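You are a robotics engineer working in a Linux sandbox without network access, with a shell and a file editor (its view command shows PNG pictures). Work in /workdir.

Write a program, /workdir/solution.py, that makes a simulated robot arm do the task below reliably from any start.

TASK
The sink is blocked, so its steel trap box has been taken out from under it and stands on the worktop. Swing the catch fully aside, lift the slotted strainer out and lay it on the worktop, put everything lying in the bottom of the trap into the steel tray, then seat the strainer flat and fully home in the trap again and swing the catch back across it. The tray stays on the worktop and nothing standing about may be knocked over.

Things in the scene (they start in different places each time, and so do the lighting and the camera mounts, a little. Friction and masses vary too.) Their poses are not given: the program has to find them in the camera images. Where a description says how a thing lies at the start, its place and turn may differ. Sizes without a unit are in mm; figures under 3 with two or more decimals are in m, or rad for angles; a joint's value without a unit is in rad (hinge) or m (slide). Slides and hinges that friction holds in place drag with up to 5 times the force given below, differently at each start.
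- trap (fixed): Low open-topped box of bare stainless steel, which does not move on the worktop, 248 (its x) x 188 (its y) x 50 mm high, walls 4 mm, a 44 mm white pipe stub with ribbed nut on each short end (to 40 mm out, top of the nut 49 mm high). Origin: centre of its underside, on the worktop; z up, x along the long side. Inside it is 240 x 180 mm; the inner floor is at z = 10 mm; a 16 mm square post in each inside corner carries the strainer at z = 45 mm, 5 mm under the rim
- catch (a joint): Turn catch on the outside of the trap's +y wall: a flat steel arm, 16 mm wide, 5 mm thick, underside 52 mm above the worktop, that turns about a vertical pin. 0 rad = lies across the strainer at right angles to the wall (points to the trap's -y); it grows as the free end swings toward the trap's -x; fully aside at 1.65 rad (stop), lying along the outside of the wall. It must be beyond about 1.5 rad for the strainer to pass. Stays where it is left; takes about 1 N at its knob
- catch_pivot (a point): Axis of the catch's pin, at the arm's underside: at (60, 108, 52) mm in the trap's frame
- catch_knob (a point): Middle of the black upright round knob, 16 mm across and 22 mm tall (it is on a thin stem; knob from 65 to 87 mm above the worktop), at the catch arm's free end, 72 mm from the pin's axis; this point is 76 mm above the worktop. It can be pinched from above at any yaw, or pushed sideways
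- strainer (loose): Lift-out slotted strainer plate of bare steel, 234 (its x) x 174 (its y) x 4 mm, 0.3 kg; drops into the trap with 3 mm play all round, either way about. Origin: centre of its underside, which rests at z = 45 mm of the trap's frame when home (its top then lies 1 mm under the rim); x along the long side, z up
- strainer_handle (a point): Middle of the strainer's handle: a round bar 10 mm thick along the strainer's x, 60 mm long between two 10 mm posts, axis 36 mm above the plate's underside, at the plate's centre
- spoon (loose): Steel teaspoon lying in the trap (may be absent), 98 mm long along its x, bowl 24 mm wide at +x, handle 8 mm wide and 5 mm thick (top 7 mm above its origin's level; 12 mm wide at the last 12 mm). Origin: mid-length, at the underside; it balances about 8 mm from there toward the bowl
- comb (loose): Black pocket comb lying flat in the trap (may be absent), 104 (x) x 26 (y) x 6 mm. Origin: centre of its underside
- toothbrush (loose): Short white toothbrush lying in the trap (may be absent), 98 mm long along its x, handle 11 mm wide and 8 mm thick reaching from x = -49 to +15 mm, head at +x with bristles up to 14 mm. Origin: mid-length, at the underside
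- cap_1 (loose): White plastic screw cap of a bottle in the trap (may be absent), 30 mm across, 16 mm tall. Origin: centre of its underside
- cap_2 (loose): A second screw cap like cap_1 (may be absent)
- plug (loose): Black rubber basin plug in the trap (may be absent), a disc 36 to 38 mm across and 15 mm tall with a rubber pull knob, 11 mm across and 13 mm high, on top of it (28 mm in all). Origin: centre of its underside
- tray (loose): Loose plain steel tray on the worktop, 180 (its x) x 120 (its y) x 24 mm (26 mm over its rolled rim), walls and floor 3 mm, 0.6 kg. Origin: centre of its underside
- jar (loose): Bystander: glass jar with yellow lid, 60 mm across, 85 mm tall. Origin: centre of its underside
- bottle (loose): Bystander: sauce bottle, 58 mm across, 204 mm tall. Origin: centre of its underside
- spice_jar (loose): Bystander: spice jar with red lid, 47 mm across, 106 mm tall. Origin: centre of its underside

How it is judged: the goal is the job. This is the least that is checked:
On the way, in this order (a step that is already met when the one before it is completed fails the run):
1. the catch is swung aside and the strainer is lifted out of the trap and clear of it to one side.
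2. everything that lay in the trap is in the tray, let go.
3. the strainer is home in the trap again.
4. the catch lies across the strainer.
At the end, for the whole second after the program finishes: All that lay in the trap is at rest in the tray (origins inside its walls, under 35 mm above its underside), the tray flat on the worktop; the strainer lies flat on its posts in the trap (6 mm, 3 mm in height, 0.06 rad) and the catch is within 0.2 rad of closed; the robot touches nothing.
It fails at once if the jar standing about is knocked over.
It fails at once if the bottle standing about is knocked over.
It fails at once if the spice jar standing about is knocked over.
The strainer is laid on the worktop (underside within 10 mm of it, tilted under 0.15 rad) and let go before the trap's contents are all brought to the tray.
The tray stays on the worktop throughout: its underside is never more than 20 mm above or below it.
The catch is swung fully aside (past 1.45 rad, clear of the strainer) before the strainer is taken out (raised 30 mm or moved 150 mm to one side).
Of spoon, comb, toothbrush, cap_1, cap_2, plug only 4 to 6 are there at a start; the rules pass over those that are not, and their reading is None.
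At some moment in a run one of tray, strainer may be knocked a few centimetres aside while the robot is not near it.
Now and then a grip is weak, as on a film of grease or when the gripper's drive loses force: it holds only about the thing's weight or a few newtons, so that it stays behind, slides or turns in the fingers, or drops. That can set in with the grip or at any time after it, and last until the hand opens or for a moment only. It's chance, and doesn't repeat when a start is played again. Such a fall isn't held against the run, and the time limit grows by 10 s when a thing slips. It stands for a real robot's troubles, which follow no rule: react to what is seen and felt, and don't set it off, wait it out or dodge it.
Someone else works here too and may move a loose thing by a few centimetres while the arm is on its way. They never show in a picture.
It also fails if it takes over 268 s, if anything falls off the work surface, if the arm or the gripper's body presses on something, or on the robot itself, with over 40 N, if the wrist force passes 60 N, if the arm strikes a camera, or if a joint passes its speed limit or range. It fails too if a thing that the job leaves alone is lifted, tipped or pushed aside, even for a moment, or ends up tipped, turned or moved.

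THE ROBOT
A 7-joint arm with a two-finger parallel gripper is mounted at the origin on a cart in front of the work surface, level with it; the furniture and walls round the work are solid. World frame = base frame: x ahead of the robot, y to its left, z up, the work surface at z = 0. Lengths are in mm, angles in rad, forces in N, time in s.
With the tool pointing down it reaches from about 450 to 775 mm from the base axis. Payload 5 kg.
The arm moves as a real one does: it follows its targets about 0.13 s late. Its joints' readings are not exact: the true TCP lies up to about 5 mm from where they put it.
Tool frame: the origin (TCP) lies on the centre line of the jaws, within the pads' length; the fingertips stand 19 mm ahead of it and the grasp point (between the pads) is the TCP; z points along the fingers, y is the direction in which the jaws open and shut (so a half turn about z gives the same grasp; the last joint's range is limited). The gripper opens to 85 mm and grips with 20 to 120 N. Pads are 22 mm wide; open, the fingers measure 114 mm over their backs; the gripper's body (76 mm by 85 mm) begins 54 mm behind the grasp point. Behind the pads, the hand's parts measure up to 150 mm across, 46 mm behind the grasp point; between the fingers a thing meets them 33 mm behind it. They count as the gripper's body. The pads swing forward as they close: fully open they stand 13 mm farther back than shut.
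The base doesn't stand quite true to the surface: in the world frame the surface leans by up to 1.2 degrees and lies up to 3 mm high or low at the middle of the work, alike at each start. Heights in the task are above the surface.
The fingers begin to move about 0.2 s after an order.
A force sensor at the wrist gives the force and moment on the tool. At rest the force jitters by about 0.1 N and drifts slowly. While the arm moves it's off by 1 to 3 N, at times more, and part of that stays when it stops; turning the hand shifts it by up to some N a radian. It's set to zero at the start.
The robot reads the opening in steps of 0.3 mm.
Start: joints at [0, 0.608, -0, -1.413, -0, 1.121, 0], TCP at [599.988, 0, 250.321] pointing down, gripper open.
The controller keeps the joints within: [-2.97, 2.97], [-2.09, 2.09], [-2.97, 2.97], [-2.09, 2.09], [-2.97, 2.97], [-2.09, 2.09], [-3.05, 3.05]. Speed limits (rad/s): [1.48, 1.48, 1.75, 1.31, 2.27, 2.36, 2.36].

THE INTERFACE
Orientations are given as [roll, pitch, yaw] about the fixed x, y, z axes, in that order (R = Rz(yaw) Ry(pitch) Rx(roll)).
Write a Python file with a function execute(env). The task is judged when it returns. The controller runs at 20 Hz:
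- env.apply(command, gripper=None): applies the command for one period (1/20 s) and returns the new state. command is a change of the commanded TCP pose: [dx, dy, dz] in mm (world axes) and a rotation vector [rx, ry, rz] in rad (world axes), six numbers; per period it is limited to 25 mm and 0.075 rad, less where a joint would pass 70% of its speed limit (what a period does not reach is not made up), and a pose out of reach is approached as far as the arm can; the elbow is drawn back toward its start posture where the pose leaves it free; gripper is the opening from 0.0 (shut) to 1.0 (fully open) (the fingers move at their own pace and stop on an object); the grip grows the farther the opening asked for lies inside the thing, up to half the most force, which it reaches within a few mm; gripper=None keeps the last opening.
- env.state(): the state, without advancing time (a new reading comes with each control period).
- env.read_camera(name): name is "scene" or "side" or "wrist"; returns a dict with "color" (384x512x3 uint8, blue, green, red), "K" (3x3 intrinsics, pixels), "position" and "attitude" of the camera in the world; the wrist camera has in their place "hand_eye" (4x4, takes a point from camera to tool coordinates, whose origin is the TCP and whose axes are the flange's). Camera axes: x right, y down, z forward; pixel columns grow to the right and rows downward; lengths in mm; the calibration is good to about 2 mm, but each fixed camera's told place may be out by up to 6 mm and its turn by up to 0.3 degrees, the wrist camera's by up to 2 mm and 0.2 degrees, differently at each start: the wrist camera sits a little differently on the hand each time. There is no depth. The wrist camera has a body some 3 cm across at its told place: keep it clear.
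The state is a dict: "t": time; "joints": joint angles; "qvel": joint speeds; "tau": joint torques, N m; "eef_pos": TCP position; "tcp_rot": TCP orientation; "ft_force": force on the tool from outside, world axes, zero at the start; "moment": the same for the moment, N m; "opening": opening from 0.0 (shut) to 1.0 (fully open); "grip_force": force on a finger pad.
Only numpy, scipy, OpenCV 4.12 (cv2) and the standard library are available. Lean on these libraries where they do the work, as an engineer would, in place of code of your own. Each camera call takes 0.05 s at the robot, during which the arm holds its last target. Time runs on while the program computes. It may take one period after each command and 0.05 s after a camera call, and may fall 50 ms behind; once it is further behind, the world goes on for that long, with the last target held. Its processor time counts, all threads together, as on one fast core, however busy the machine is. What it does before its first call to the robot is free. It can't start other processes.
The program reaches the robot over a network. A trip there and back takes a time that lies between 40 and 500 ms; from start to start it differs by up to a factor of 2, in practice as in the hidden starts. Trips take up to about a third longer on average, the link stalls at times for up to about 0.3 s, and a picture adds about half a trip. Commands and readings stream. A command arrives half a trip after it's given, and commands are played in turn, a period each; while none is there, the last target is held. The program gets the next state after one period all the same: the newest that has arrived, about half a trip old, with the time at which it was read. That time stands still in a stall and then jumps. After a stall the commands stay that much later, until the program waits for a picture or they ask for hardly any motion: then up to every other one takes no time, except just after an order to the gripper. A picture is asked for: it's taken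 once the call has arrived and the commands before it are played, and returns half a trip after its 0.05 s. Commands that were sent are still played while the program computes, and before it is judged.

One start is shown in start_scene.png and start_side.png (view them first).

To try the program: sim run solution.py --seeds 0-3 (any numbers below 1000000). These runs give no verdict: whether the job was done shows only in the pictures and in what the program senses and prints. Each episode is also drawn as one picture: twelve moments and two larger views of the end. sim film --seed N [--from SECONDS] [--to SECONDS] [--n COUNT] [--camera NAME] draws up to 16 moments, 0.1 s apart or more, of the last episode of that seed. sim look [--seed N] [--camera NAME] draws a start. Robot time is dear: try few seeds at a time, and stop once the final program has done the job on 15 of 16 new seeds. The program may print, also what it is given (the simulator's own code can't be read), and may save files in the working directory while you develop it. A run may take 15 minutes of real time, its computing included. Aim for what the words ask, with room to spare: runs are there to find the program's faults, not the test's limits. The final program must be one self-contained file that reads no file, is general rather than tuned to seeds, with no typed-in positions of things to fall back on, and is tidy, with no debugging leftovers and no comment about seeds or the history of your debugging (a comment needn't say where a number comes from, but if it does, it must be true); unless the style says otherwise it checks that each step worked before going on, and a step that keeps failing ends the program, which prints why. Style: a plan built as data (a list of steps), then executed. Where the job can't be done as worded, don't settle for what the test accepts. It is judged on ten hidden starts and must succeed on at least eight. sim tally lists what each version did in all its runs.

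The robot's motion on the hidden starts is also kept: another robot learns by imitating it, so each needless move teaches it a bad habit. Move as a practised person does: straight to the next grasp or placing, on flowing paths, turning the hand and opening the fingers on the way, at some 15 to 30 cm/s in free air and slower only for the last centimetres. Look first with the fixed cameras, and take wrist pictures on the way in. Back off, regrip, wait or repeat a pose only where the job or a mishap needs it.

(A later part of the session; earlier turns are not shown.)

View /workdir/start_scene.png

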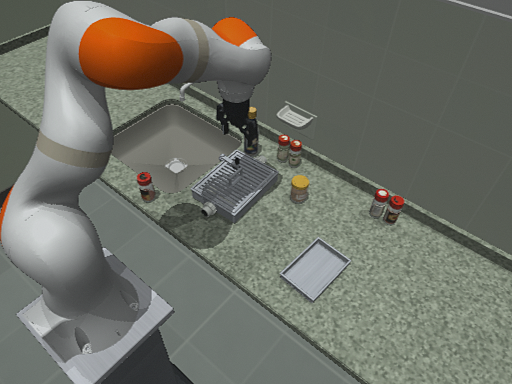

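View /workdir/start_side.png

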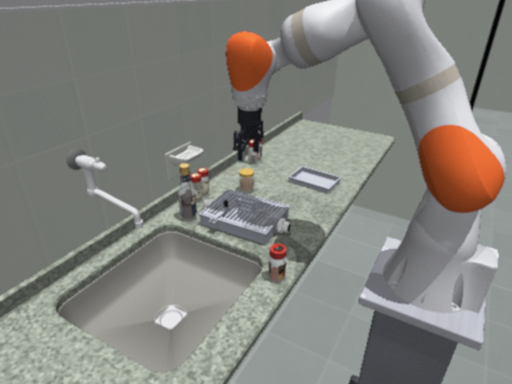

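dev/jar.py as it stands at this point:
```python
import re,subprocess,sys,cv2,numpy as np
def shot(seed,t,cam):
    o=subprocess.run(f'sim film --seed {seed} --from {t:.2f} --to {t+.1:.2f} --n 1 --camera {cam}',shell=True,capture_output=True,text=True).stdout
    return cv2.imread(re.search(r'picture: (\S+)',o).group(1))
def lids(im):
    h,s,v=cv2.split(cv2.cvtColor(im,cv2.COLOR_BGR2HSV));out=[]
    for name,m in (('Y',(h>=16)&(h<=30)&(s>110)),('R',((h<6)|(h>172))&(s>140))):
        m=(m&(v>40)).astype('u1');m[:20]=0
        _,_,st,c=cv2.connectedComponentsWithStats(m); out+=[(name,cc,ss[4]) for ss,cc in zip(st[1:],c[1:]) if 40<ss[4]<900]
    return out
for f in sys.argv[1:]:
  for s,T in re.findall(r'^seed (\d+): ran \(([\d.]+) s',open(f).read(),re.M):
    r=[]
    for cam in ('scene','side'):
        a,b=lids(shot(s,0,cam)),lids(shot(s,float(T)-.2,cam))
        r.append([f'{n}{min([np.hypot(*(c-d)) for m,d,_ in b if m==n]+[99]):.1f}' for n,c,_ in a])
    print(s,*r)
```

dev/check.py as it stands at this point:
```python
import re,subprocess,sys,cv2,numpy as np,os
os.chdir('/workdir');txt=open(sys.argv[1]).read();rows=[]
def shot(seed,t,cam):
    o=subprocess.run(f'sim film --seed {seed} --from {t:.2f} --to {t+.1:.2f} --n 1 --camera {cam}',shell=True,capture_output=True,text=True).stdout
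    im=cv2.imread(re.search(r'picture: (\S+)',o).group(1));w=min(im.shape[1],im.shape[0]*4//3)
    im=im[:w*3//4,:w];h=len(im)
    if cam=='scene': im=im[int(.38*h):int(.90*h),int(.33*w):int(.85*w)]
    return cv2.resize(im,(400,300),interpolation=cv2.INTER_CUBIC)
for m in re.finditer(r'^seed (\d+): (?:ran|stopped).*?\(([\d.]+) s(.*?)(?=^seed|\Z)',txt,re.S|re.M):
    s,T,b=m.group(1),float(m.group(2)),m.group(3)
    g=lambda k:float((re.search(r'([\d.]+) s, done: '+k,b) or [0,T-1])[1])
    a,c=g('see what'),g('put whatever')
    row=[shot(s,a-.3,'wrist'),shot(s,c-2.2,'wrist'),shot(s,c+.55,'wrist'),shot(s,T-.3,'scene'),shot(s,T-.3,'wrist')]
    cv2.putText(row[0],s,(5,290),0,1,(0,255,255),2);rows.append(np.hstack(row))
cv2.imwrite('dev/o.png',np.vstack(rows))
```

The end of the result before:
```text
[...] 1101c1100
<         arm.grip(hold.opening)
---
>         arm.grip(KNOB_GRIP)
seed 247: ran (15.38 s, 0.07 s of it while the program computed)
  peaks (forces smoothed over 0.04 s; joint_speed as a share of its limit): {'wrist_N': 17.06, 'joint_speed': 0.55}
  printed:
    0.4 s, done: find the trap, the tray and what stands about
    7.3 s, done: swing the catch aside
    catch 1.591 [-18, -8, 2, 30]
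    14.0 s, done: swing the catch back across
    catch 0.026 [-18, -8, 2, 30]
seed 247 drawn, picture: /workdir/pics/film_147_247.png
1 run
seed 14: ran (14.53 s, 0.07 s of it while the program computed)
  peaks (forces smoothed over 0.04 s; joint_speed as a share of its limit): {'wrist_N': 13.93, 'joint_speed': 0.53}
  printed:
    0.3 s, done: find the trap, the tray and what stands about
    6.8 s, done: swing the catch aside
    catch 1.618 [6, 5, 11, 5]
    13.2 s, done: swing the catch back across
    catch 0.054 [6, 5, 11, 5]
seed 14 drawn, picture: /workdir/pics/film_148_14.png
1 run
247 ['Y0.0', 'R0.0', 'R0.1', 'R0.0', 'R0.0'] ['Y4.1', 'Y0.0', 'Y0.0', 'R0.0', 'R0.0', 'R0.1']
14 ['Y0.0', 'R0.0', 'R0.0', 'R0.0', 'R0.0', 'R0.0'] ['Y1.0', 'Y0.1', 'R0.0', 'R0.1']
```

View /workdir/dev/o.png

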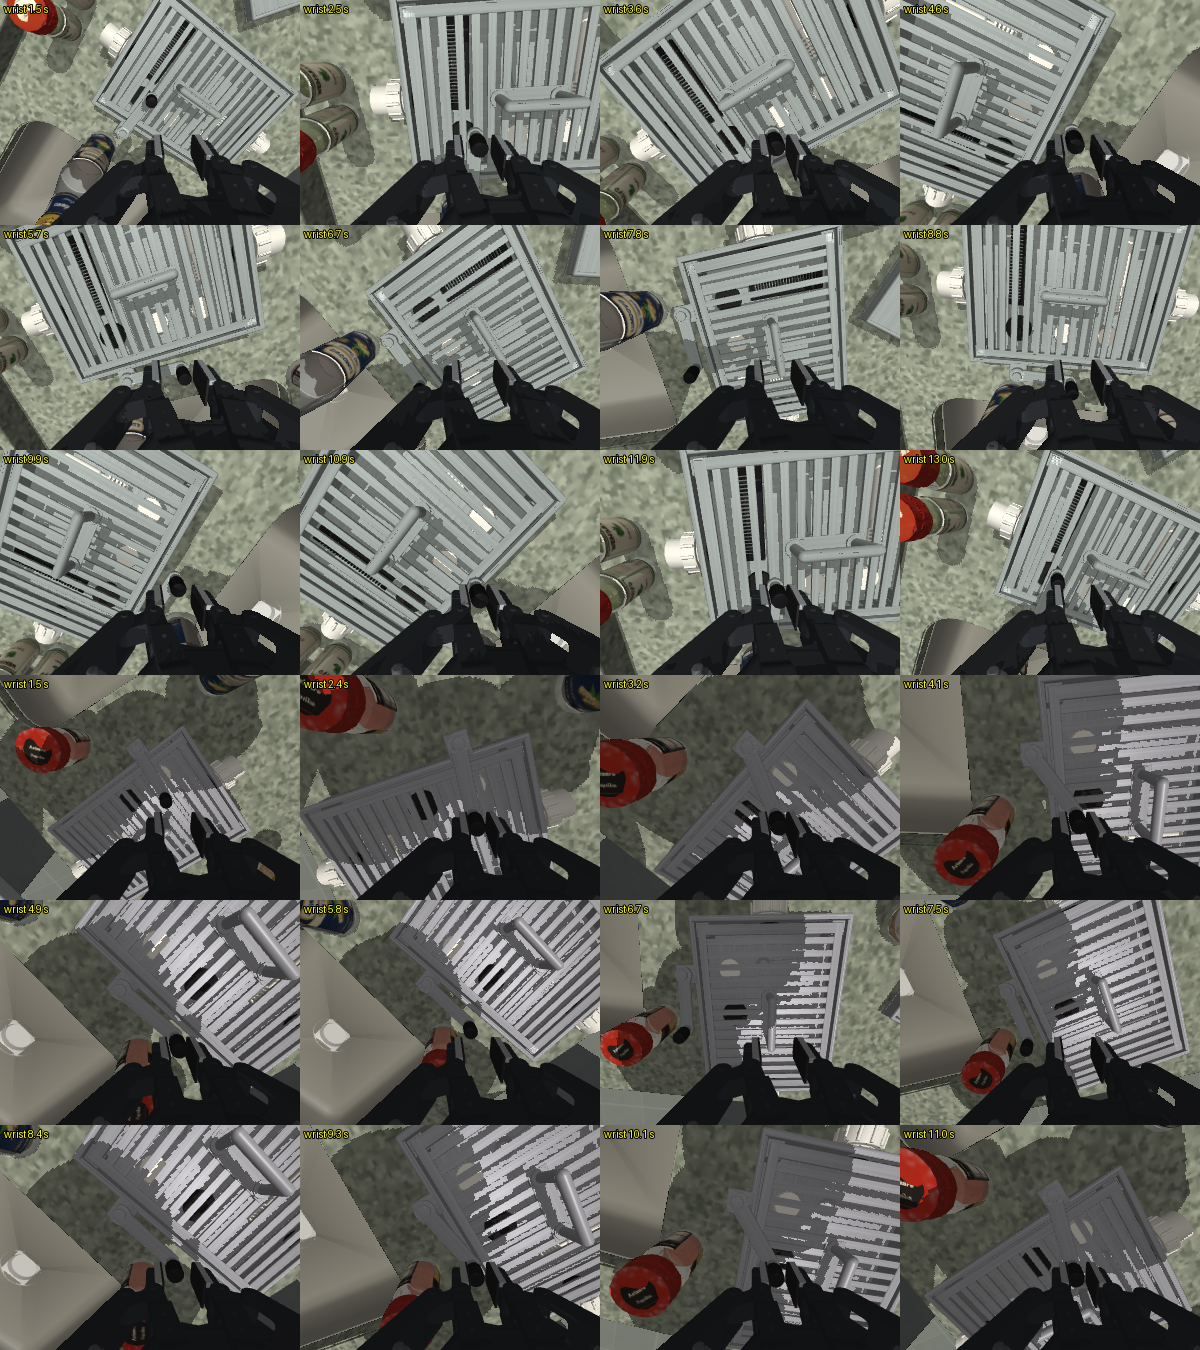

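```bash
cd /workdir; md5sum solution.py; python3 -m pyflakes solution.py; F='done: (put|find|see|swing the catch as|lay|seat)|printed|drawn'; sim run solution.py --seeds 248-251 > dev/g1.txt 2>&1; grep -vE "$F" dev/g1.txt; python3 dev/jar.py dev/g1.txt; python3 dev/check.py dev/g1.txt
```

View /workdir/dev/o.png

```text
ecd2b1646e12a41f9a9e0f32393ee4ee  solution.py
seed 248: ran (63.84 s, 0.46 s of it while the program computed)
  peaks (forces smoothed over 0.04 s; joint_speed as a share of its limit): {'wrist_N': 13.97, 'joint_speed': 0.57}; upsets: ['tray knocked at 36.3 s']
    62.5 s, done: swing the catch back across
seed 249: ran (67.52 s, 0.47 s of it while the program computed)
  peaks (forces smoothed over 0.04 s; joint_speed as a share of its limit): {'wrist_N': 18.86, 'joint_speed': 0.57}; upsets: ['strainer knocked at 24.2 s']
    66.2 s, done: swing the catch back across
seed 250: ran (67.8 s, 0.58 s of it while the program computed)
  peaks (forces smoothed over 0.04 s; joint_speed as a share of its limit): {'wrist_N': 18.45, 'joint_speed': 0.57}
    66.5 s, done: swing the catch back across
seed 251: ran (61.13 s, 1.13 s of it while the program computed)
  peaks (forces smoothed over 0.04 s; joint_speed as a share of its limit): {'wrist_N': 16.31, 'joint_speed': 0.59}; upsets: ['tray was moved 26 mm at 7.7 s', 'strainer knocked at 42.7 s']
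    39.1 s, put any toothbrush in the tray: the toothbrush stayed behind
    59.8 s, done: swing the catch back across
4 run
248 ['Y90.1', 'Y16.7', 'R0.0', 'R0.0', 'R0.0', 'R0.0', 'R0.0'] ['Y0.0', 'Y20.8', 'R0.0', 'R0.0']
249 ['Y1.5', 'Y0.0', 'R0.0', 'R0.0', 'R0.0', 'R0.0', 'R0.0'] ['Y0.0', 'Y0.0', 'R0.0', 'R0.0']
250 ['Y1.6', 'Y0.0', 'R0.0', 'R0.0', 'R0.0', 'R0.0', 'R0.0'] ['Y0.0', 'Y2.3', 'R0.0', 'R0.0']
251 ['Y0.0', 'R0.0', 'R0.0', 'R0.0', 'R0.0', 'R0.0'] ['Y0.0', 'Y0.0', 'R0.0', 'R0.0']
```

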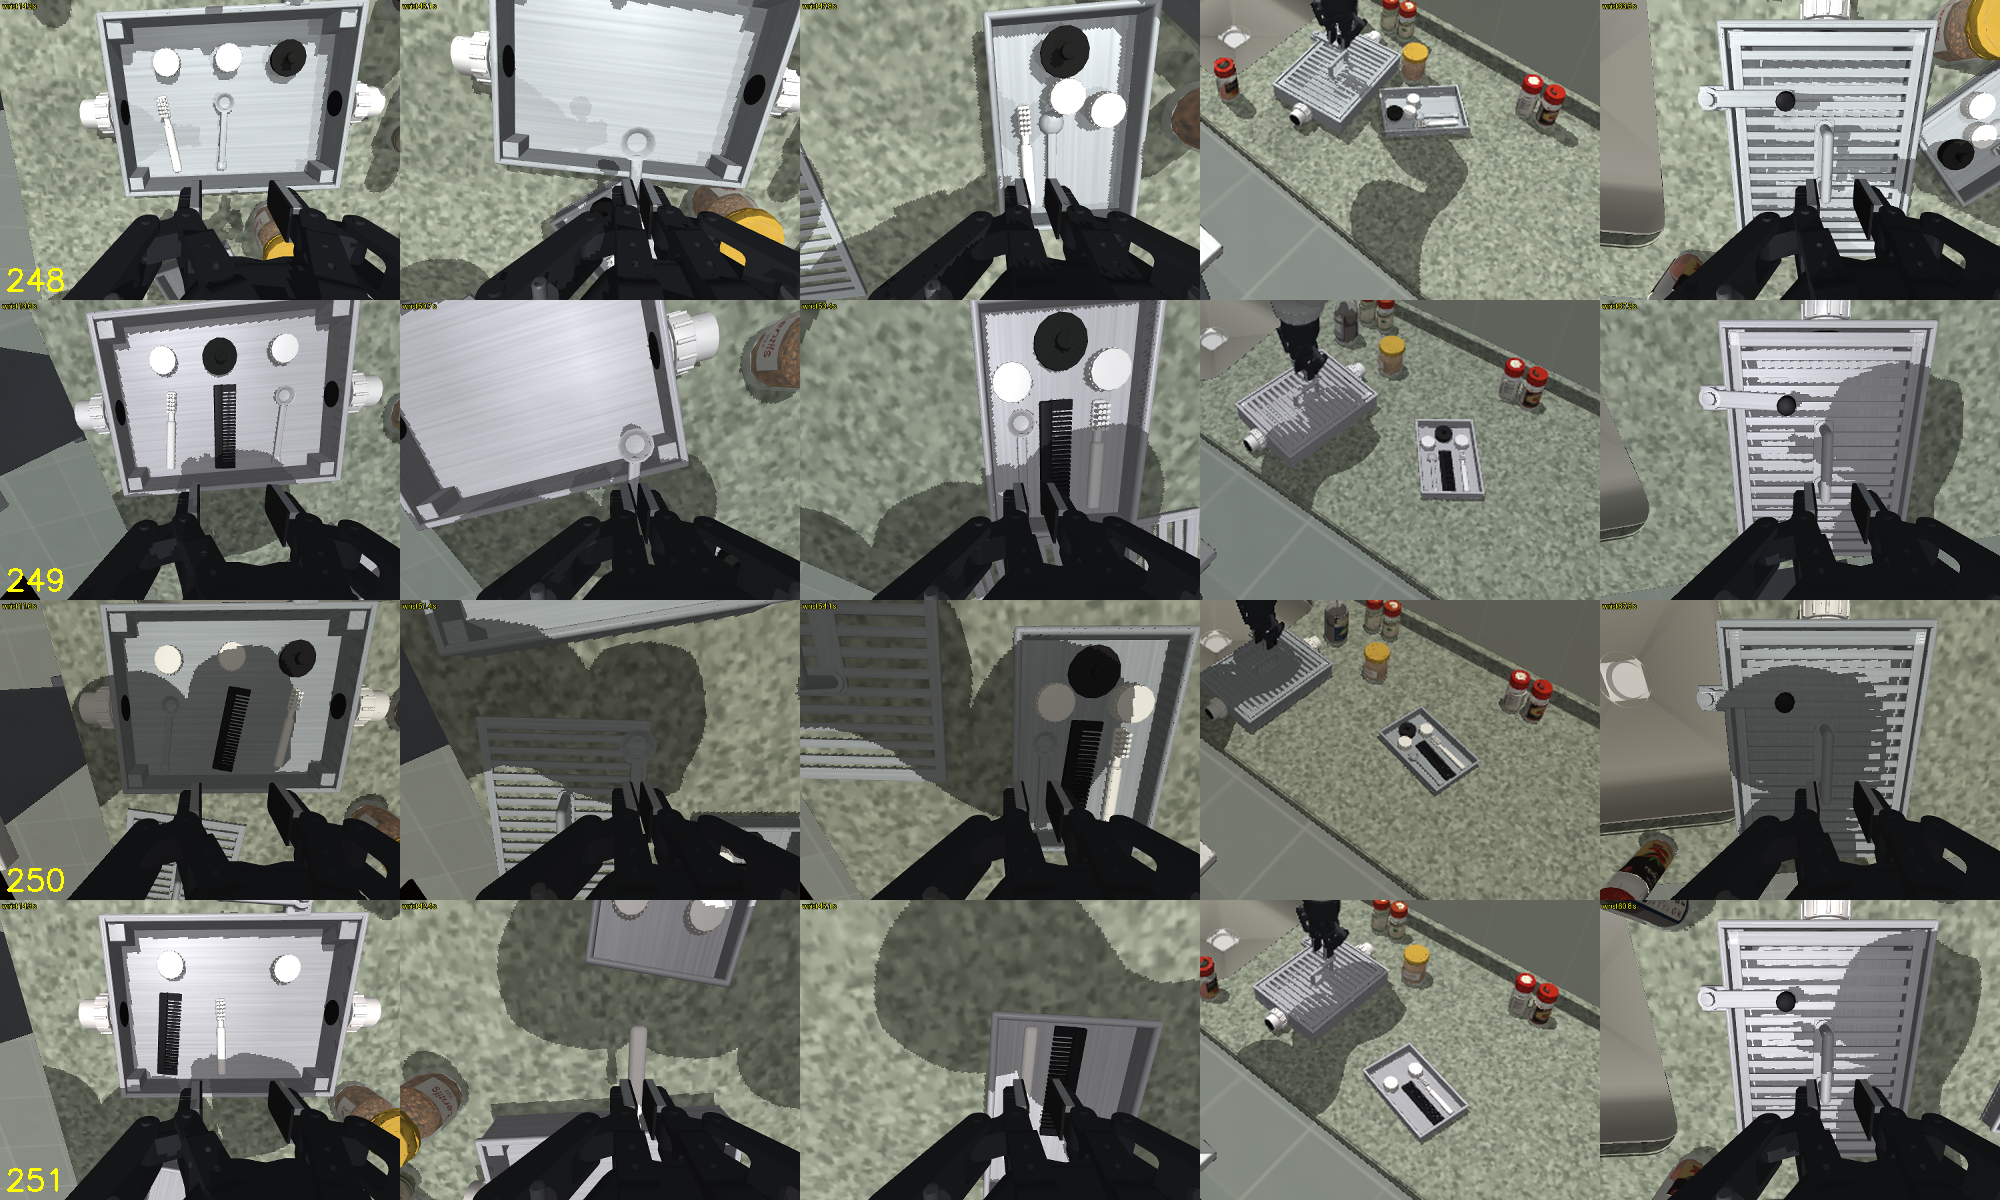

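```bash
cd /workdir; python3 - <<'E'
import sys; sys.argv=sys.argv[:1]
exec(open('/workdir/dev/jar.py').read())
for t in (0,36.1,36.3,36.5,36.7,37,37.4,50,63): print(t,[(c.round(1).tolist(),int(a)) for n,c,a in lids(shot(248,t,'scene')) if n=='Y'],[(c.round(1).tolist(),int(a)) for n,c,a in lids(shot(248,t,'side')) if n=='Y'])
E
F='done: (put|find|see|swing the catch as|lay|seat)|printed|drawn'; sim run solution.py --seeds 252-255 > dev/g2.txt 2>&1; grep -vE "$F" dev/g2.txt; python3 dev/jar.py dev/g2.txt; python3 dev/check.py dev/g2.txt
```

View /workdir/dev/o.png

```text
0 [([312.5, 139.3], 127), ([364.1, 228.6], 303)] [([208.0, 203.2], 150), ([290.2, 207.1], 157)]
36.1 [([364.1, 228.6], 303)] [([208.0, 203.2], 150), ([289.0, 207.3], 133)]
36.3 [([364.1, 228.6], 303)] [([208.0, 203.2], 150), ([289.0, 207.3], 132)]
36.5 [([365.5, 220.5], 279)] [([208.0, 203.2], 150), ([281.0, 206.9], 154)]
36.7 [([365.8, 212.2], 277)] [([208.0, 203.2], 150), ([270.8, 207.6], 154)]
37 [([312.8, 138.6], 111), ([365.6, 212.1], 278)] [([208.0, 203.2], 150), ([270.5, 207.8], 161)]
37.4 [([312.7, 138.9], 118), ([365.6, 212.1], 278)] [([208.0, 203.2], 150), ([270.5, 207.8], 161)]
50 [([312.5, 139.3], 127)] [([208.0, 203.2], 150), ([270.5, 207.8], 161)]
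63 [([365.6, 212.1], 278)] [([208.0, 203.2], 150), ([269.5, 208.0], 140)]
seed 252: ran (58.42 s, 0.85 s of it while the program computed)
  peaks (forces smoothed over 0.04 s; joint_speed as a share of its limit): {'wrist_N': 16.07, 'joint_speed': 0.54}; upsets: ['tray knocked at 12.8 s']
    57.1 s, done: swing the catch back across
seed 253: ran (67.76 s, 0.47 s of it while the program computed)
  peaks (forces smoothed over 0.04 s; joint_speed as a share of its limit): {'wrist_N': 22.82, 'joint_speed': 0.59}; upsets: ['strainer knocked at 44.3 s']
    66.4 s, done: swing the catch back across
seed 254: ran (58.99 s, 0.89 s of it while the program computed)
  peaks (forces smoothed over 0.04 s; joint_speed as a share of its limit): {'wrist_N': 19.29, 'joint_speed': 0.56}
    57.7 s, done: swing the catch back across
seed 255: ran (53.98 s, 0.86 s of it while the program computed)
  peaks (forces smoothed over 0.04 s; joint_speed as a share of its limit): {'wrist_N': 17.1, 'joint_speed': 0.57}; upsets: ['tray was moved 26 mm at 8.6 s', 'tray knocked at 40.9 s']
    52.6 s, done: swing the catch back across
4 run
252 ['Y91.1', 'Y0.0', 'R0.0', 'R0.0', 'R0.0', 'R0.0', 'R0.0'] ['Y0.0', 'Y1.9', 'Y0.0', 'R0.0', 'R0.0']
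253 ['Y2.3', 'Y0.1', 'R3.4', 'R0.0', 'R0.0', 'R0.0', 'R0.0'] ['Y64.2', 'Y0.0', 'Y0.0', 'R0.0', 'R0.0']
254 ['Y85.0', 'Y0.0', 'R0.0', 'R0.0', 'R0.0', 'R0.0', 'R0.0'] ['Y0.0', 'Y0.0', 'R0.1']
255 ['Y54.9', 'Y0.6', 'R0.0', 'R0.0', 'R0.0', 'R0.0', 'R0.0'] ['Y0.0', 'Y0.0', 'R0.0', 'R0.0']
```

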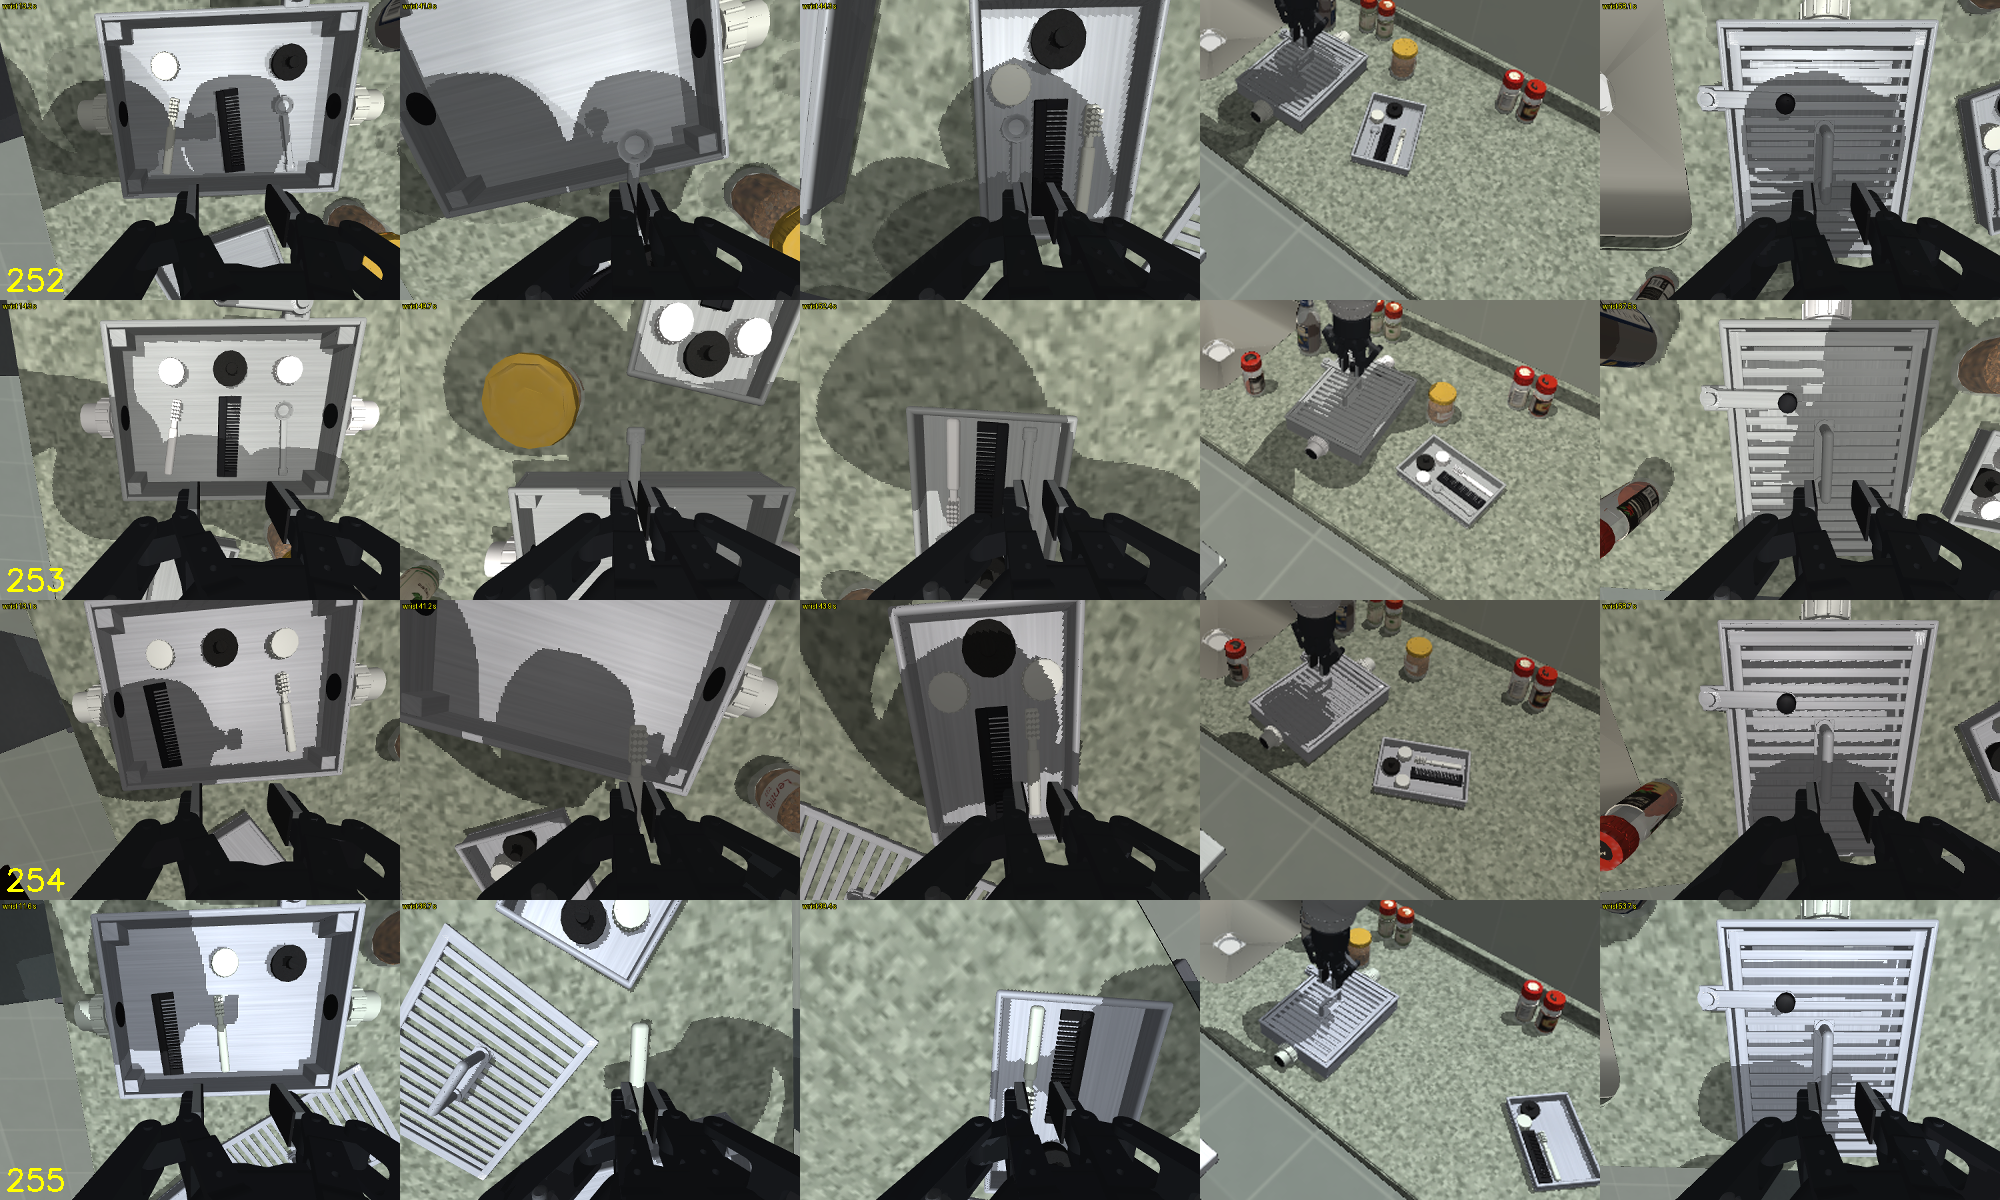

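```bash
cd /workdir; python3 - <<'E'
import sys; sys.argv=sys.argv[:1]
exec(open('/workdir/dev/jar.py').read())
for t in (0,54,63.5,64.5): print(t,[(c.round(1).tolist(),int(a)) for n,c,a in lids(shot(253,t,'scene')) if n=='R'])
E
F='done: (put|find|see|swing the catch as|lay|seat)|printed|drawn'; sim run solution.py --seeds 256-259 > dev/g3.txt 2>&1; grep -vE "$F" dev/g3.txt; python3 dev/jar.py dev/g3.txt; python3 dev/check.py dev/g3.txt
```

View /workdir/dev/o.png

```text
0 [([334.6, 174.7], 94), ([348.6, 181.5], 75), ([237.4, 219.3], 178), ([450.2, 230.6], 156), ([468.0, 236.7], 202)]
54 [([334.6, 174.7], 94), ([348.6, 181.5], 75), ([235.0, 214.2], 47), ([450.2, 230.6], 156), ([468.0, 236.7], 202)]
63.5 [([334.6, 174.7], 94), ([348.6, 181.5], 75), ([237.4, 219.3], 178), ([450.2, 230.6], 156), ([468.0, 236.7], 202)]
64.5 [([336.9, 175.3], 58), ([348.6, 181.5], 75), ([237.4, 219.3], 178), ([450.2, 230.6], 156), ([468.0, 236.7], 202)]
seed 256: ran (72.92 s, 1.12 s of it while the program computed)
  peaks (forces smoothed over 0.04 s; joint_speed as a share of its limit): {'wrist_N': 14.89, 'joint_speed': 0.56}; upsets: ['tray was moved 30 mm at 7.7 s']
    71.6 s, done: swing the catch back across
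seed 257: ran (67.36 s, 1.8 s of it while the program computed)
  peaks (forces smoothed over 0.04 s; joint_speed as a share of its limit): {'wrist_N': 22.92, 'joint_speed': 0.57}; upsets: ['tray was moved 25 mm at 6.6 s', 'strainer knocked at 22.1 s']
    51.6 s, seat the strainer in the trap: the strainer did not come along in the fingers
    66.0 s, done: swing the catch back across
seed 258: ran (54.2 s, 1.43 s of it while the program computed)
  peaks (forces smoothed over 0.04 s; joint_speed as a share of its limit): {'wrist_N': 14.96, 'joint_speed': 0.46}; upsets: ['tray was moved 15 mm at 7.2 s']
    52.9 s, done: swing the catch back across
seed 259: ran (66.24 s, 0.88 s of it while the program computed)
  peaks (forces smoothed over 0.04 s; joint_speed as a share of its limit): {'wrist_N': 19.98, 'joint_speed': 0.57}; upsets: ['tray knocked at 45.9 s']
    64.9 s, done: swing the catch back across
4 run
256 ['Y1.3', 'Y0.0', 'R0.0', 'R0.0', 'R0.0', 'R0.0', 'R0.0'] ['Y0.0', 'Y1.9', 'Y0.0', 'R0.0', 'R0.0']
257 ['Y0.0', 'R0.0', 'R0.0', 'R0.0', 'R0.0', 'R0.0'] ['Y0.0', 'Y0.0', 'R0.0', 'R0.0']
258 ['Y0.0', 'Y0.1', 'R0.0', 'R0.0', 'R0.0', 'R0.1', 'R0.0'] ['Y0.0', 'Y37.8', 'Y0.0', 'R0.0', 'R0.0']
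259 ['Y28.0', 'R0.0', 'R0.0', 'R0.0', 'R0.0', 'R0.0'] ['Y29.3', 'Y0.1', 'R0.0', 'R0.0']
```

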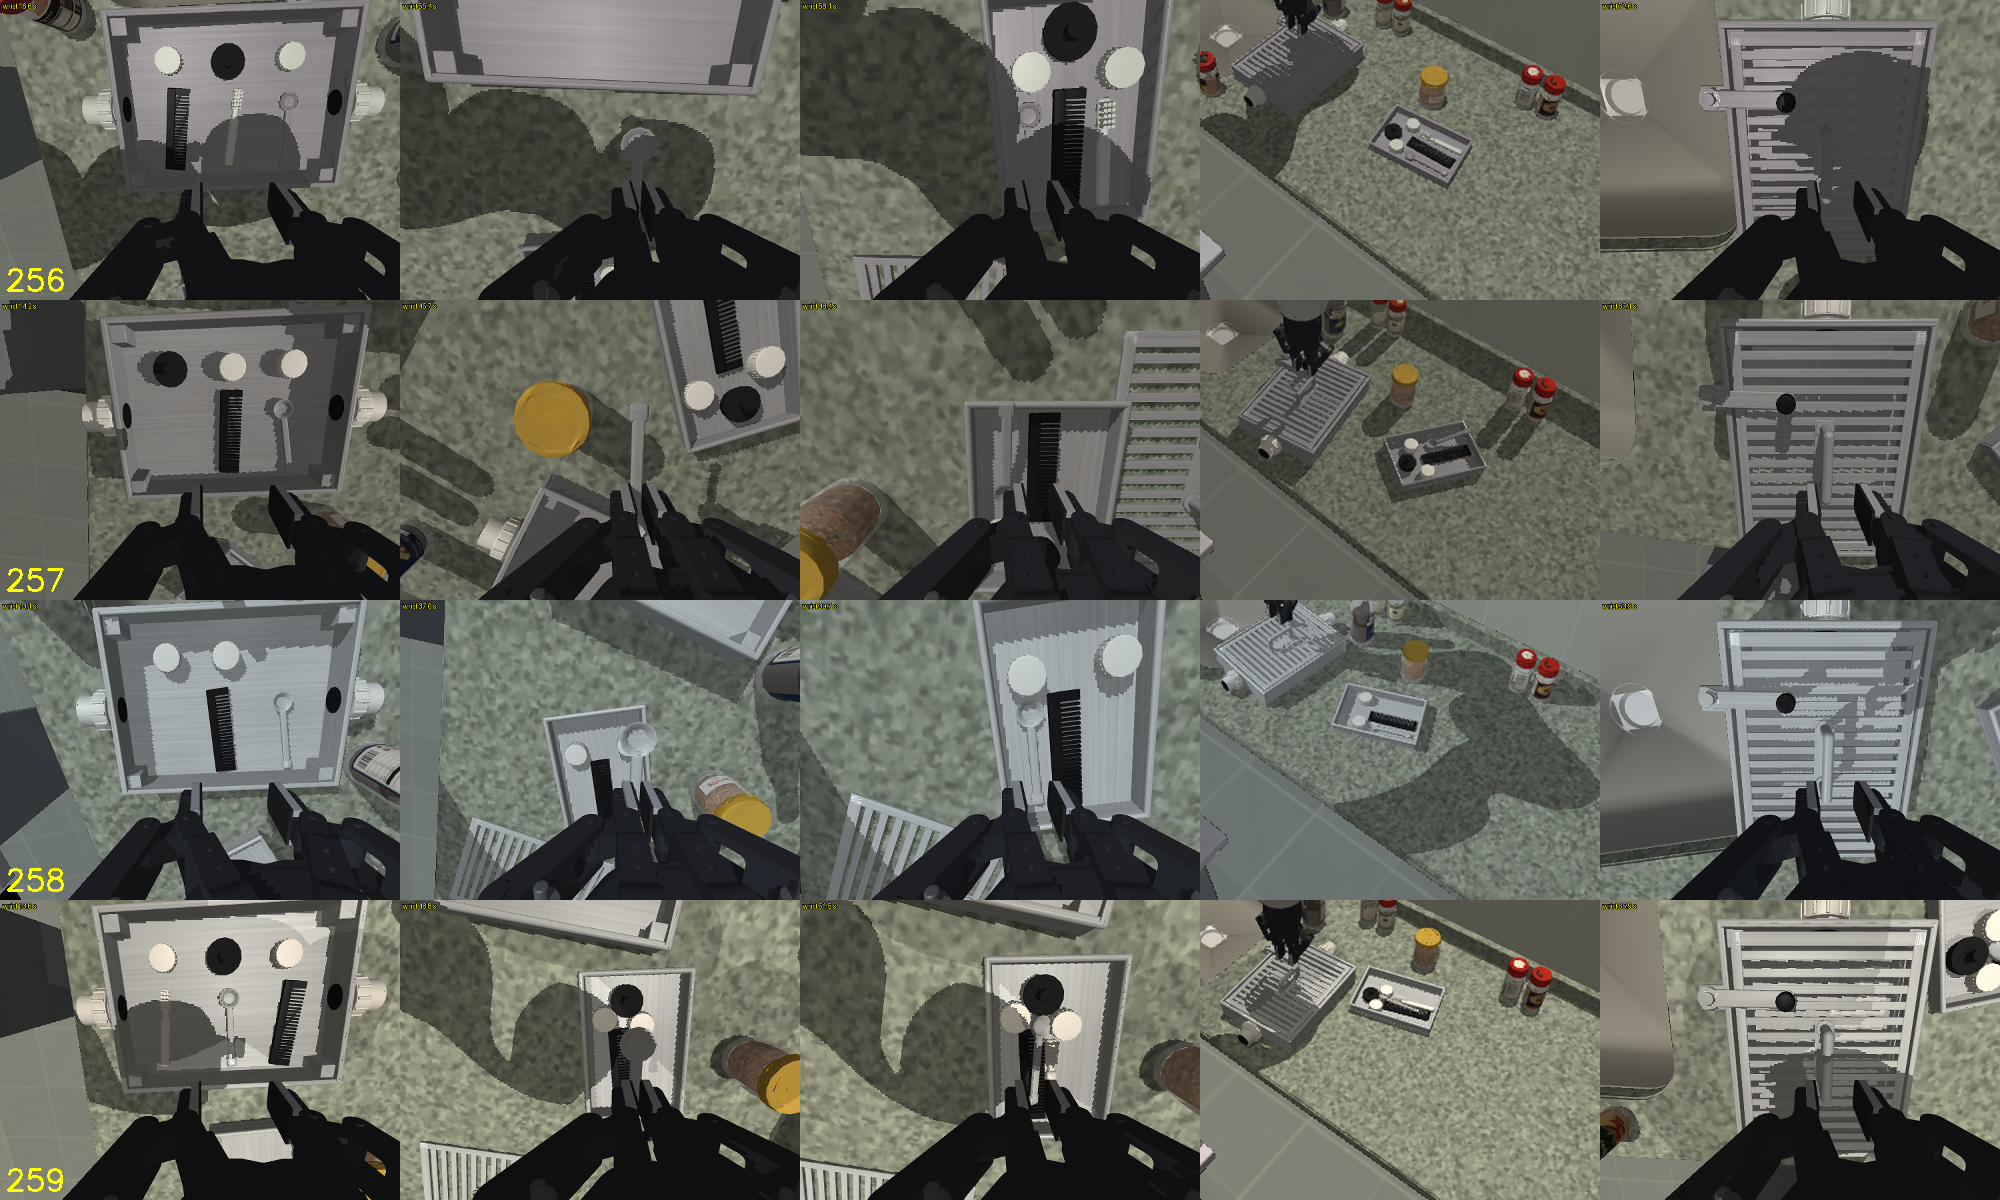

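```bash
cd /workdir; python3 - <<'E'
import sys; sys.argv=sys.argv[:1]
exec(open('/workdir/dev/jar.py').read())
for t in (0,45.7,45.9,46.1,46.4,46.8,47.3,66): print(t,[(c.round(1).tolist(),int(a)) for n,c,a in lids(shot(259,t,'scene')) if n=='Y'])
crop=lambda im:cv2.resize(im[int(.52*len(im)):int(.8*len(im)),int(.53*im.shape[1]):int(.81*im.shape[1])],(600,450),interpolation=cv2.INTER_CUBIC)
g=lambda im:(255*(im/255.)**.6).astype('u1')
R=lambda im:cv2.resize(im,(600,450))
cv2.imwrite('dev/o.png',g(np.vstack([np.hstack([R(shot(257,t,'wrist')) for t in (43.0,44.3,47.2)]),np.hstack([R(shot(257,48.0,'wrist')),R(shot(257,48.8,'wrist')),crop(shot(257,67,'scene'))])])))
E
```

View /workdir/dev/o.png

```text
0 [([362.4, 225.4], 322)]
45.7 [([362.4, 225.4], 322)]
45.9 [([362.4, 225.4], 322)]
46.1 [([374.0, 208.1], 277)]
46.4 [([375.4, 200.6], 288)]
46.8 [([375.4, 200.6], 289)]
47.3 [([375.4, 200.6], 289)]
66 [([375.4, 200.6], 289)]
```

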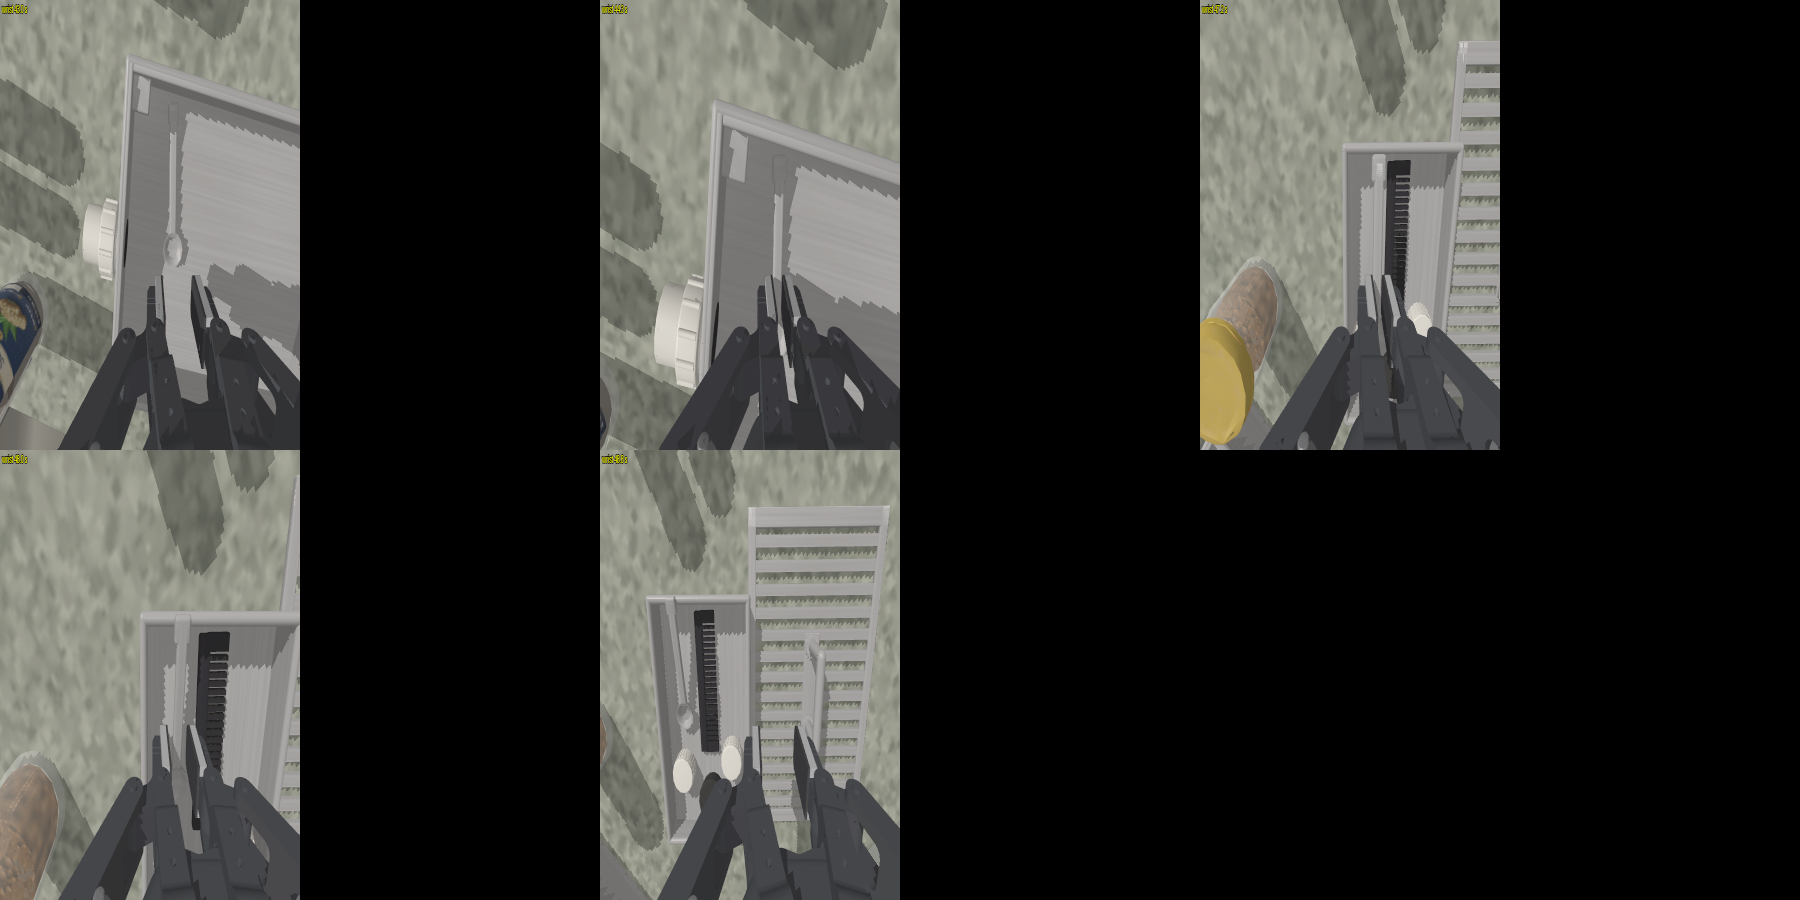

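```bash
cd /workdir; F='done: (put|find|see|swing the catch as|lay|seat)|printed|drawn'; sim run solution.py --seeds 260-263 > dev/g4.txt 2>&1; grep -vE "$F" dev/g4.txt; python3 dev/jar.py dev/g4.txt; python3 dev/check.py dev/g4.txt; md5sum solution.py; sim tally | tail -8
```

View /workdir/dev/o.png

```text
seed 260: ran (54.48 s, 1.39 s of it while the program computed)
  peaks (forces smoothed over 0.04 s; joint_speed as a share of its limit): {'wrist_N': 18.29, 'joint_speed': 0.54}
    53.2 s, done: swing the catch back across
seed 261: ran (55.25 s, 1.13 s of it while the program computed)
  peaks (forces smoothed over 0.04 s; joint_speed as a share of its limit): {'wrist_N': 22.72, 'joint_speed': 0.57}; upsets: ['strainer knocked at 32.4 s']
    53.9 s, done: swing the catch back across
seed 262: ran (72.63 s, 0.76 s of it while the program computed)
  peaks (forces smoothed over 0.04 s; joint_speed as a share of its limit): {'wrist_N': 18.51, 'joint_speed': 0.56}; upsets: ['tray knocked at 10.1 s']
    71.3 s, done: swing the catch back across
seed 263: ran (63.93 s, 0.37 s of it while the program computed)
  peaks (forces smoothed over 0.04 s; joint_speed as a share of its limit): {'wrist_N': 20.56, 'joint_speed': 0.56}; upsets: ['strainer knocked at 11.1 s']
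    62.6 s, done: swing the catch back across
4 run
260 ['Y3.0', 'Y0.0', 'R0.0', 'R0.0', 'R0.0', 'R0.0', 'R0.0'] ['Y0.0', 'Y2.0', 'R0.0', 'R0.0']
261 ['Y2.1', 'Y0.0', 'R0.0', 'R0.0', 'R0.0', 'R0.0', 'R0.0'] ['Y0.0', 'Y2.6', 'R0.0', 'R0.0']
262 ['Y99.0', 'Y0.0', 'R0.0', 'R0.0', 'R0.0', 'R0.0', 'R0.0'] ['Y0.0', 'Y2.5', 'R0.0', 'R0.0']
263 ['Y0.0', 'R0.0', 'R0.0', 'R0.0', 'R0.0', 'R0.0'] ['Y0.0', 'Y73.6', 'R0.0', 'R0.0']
ecd2b1646e12a41f9a9e0f32393ee4ee  solution.py
version 36, dev/rec_solution.py: 2 runs, on seeds 220,222; peak wrist force 21 N, highest fall 12 mm
version 37, dev/rec_solution.py: 1 runs, on seeds 220; peak wrist force 21 N, highest fall 3 mm
version 38, solution.py: 12 runs, on seeds 224-235; peak wrist force 22 N, highest fall 9 mm
version 39, dev/rec_tw.py: 2 runs, on seeds 232,234; peak wrist force 7 N, highest fall 1 mm
version 40, solution.py: 13 runs, on seeds 232,236-247; peak wrist force 27 N, highest fall 6 mm
version 41, dev/rec_solution.py: 1 runs, on seeds 247; peak wrist force 13 N, highest fall 9 mm
version 42, dev/tw.py: 2 runs, on seeds 14,247; peak wrist force 17 N, highest fall 0 mm
version 43, solution.py as it stands: 16 runs, on seeds 248-263; peak wrist force 23 N, highest fall 18 mm
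```

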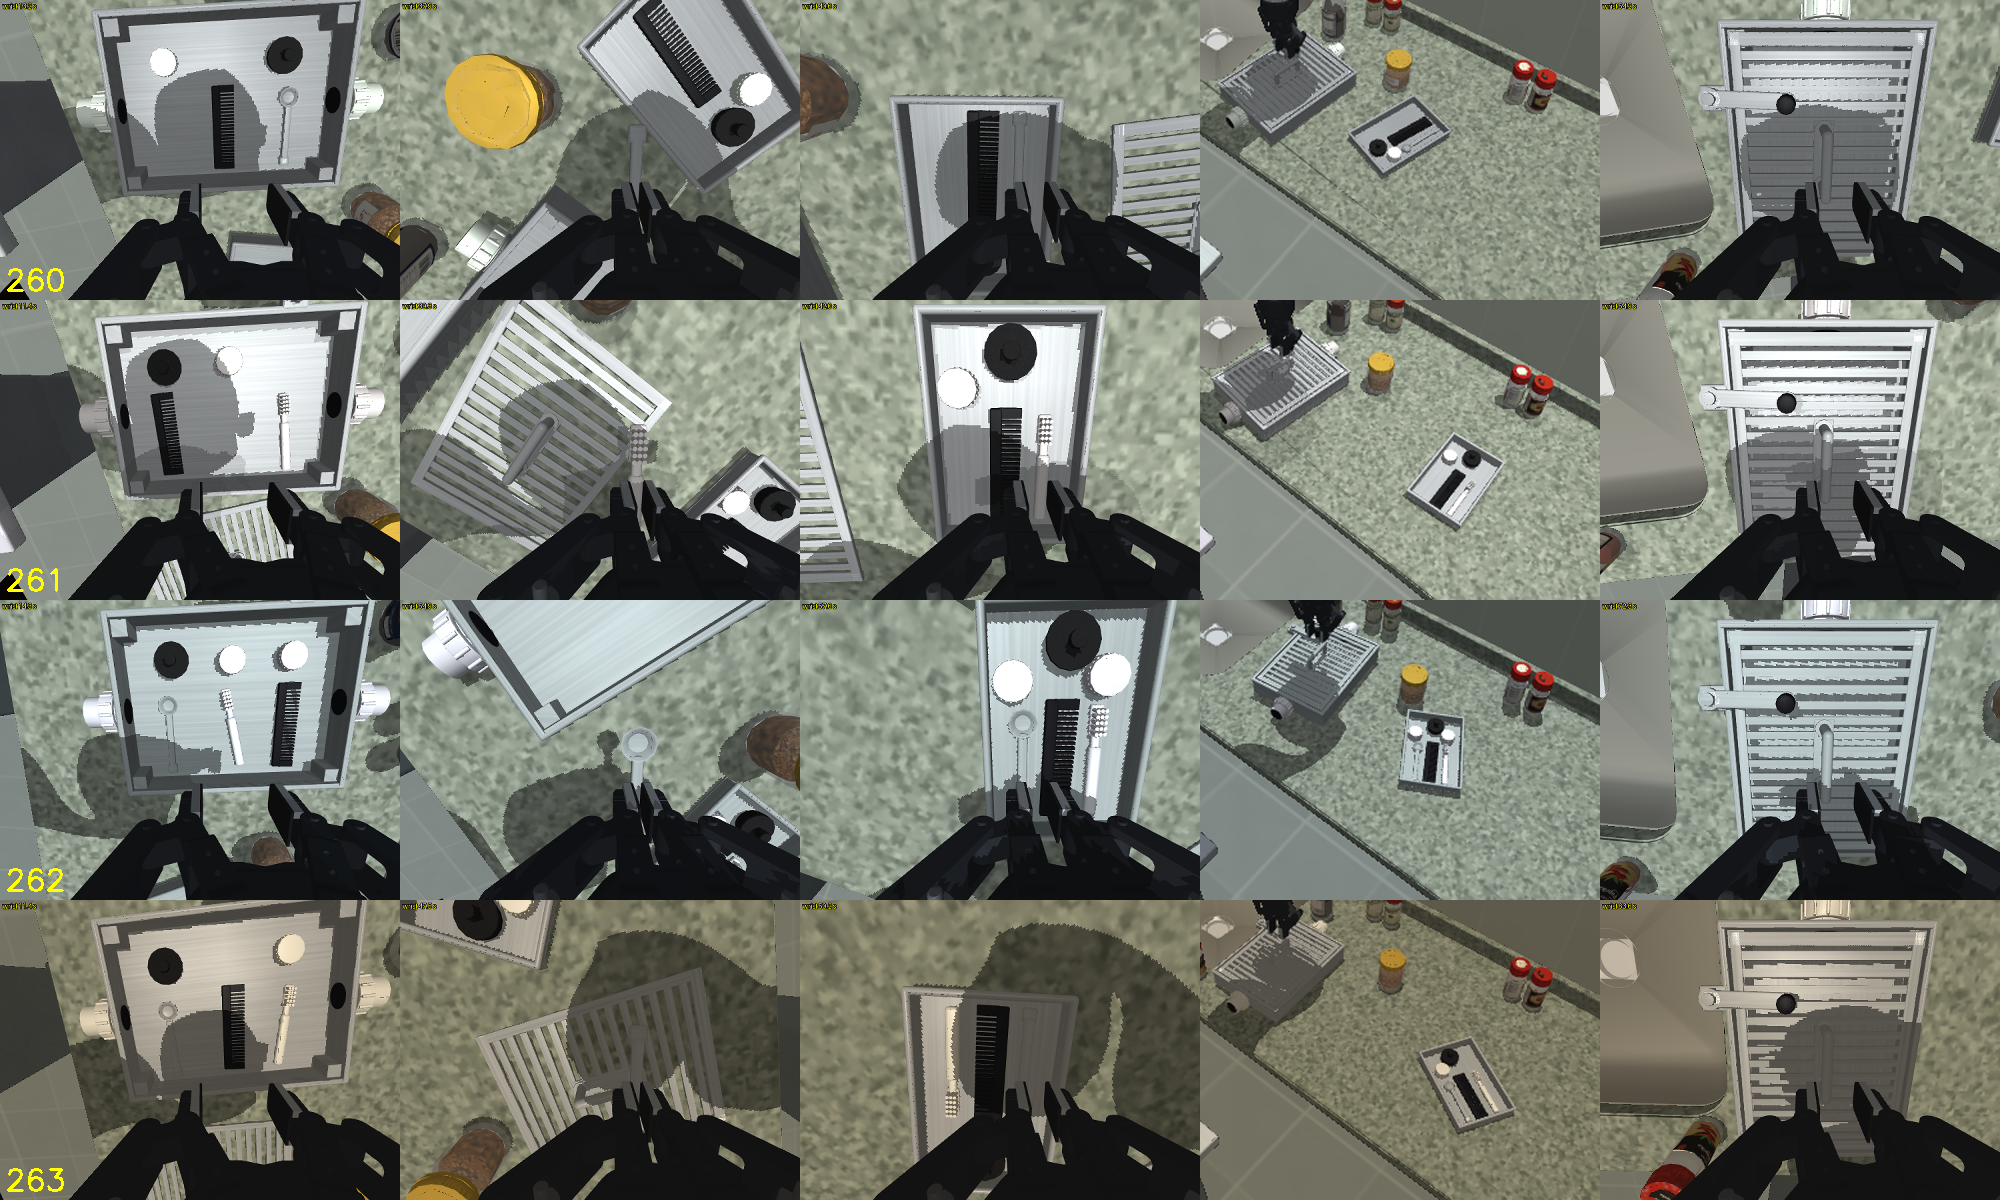

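```bash
cd /workdir; grep -nE "seed|debug|TODO|open\(|pickle|print\(" solution.py; grep -nE "^(import|from)" solution.py; python3 -m pyflakes solution.py; awk 'length>120' solution.py | wc -l; wc -l solution.py; md5sum solution.py
```

```text
1619:        print(f"{job.arm.state['t']:.1f} s, {step.title}: {reason}")
1628:            print(f"Giving up: could not {step.title}: {reason}")
1630:        print(f"{job.arm.state['t']:.1f} s, done: {step.title}")
8:import copy
9:import itertools
10:import math
11:from collections import namedtuple
12:from typing import NamedTuple
14:import cv2
15:import numpy as np
16:from scipy.optimize import differential_evolution, least_squares
17:from scipy.spatial import ConvexHull
18:from scipy.spatial.transform import Rotation
0
1630 solution.py
ecd2b1646e12a41f9a9e0f32393ee4ee  solution.py
```

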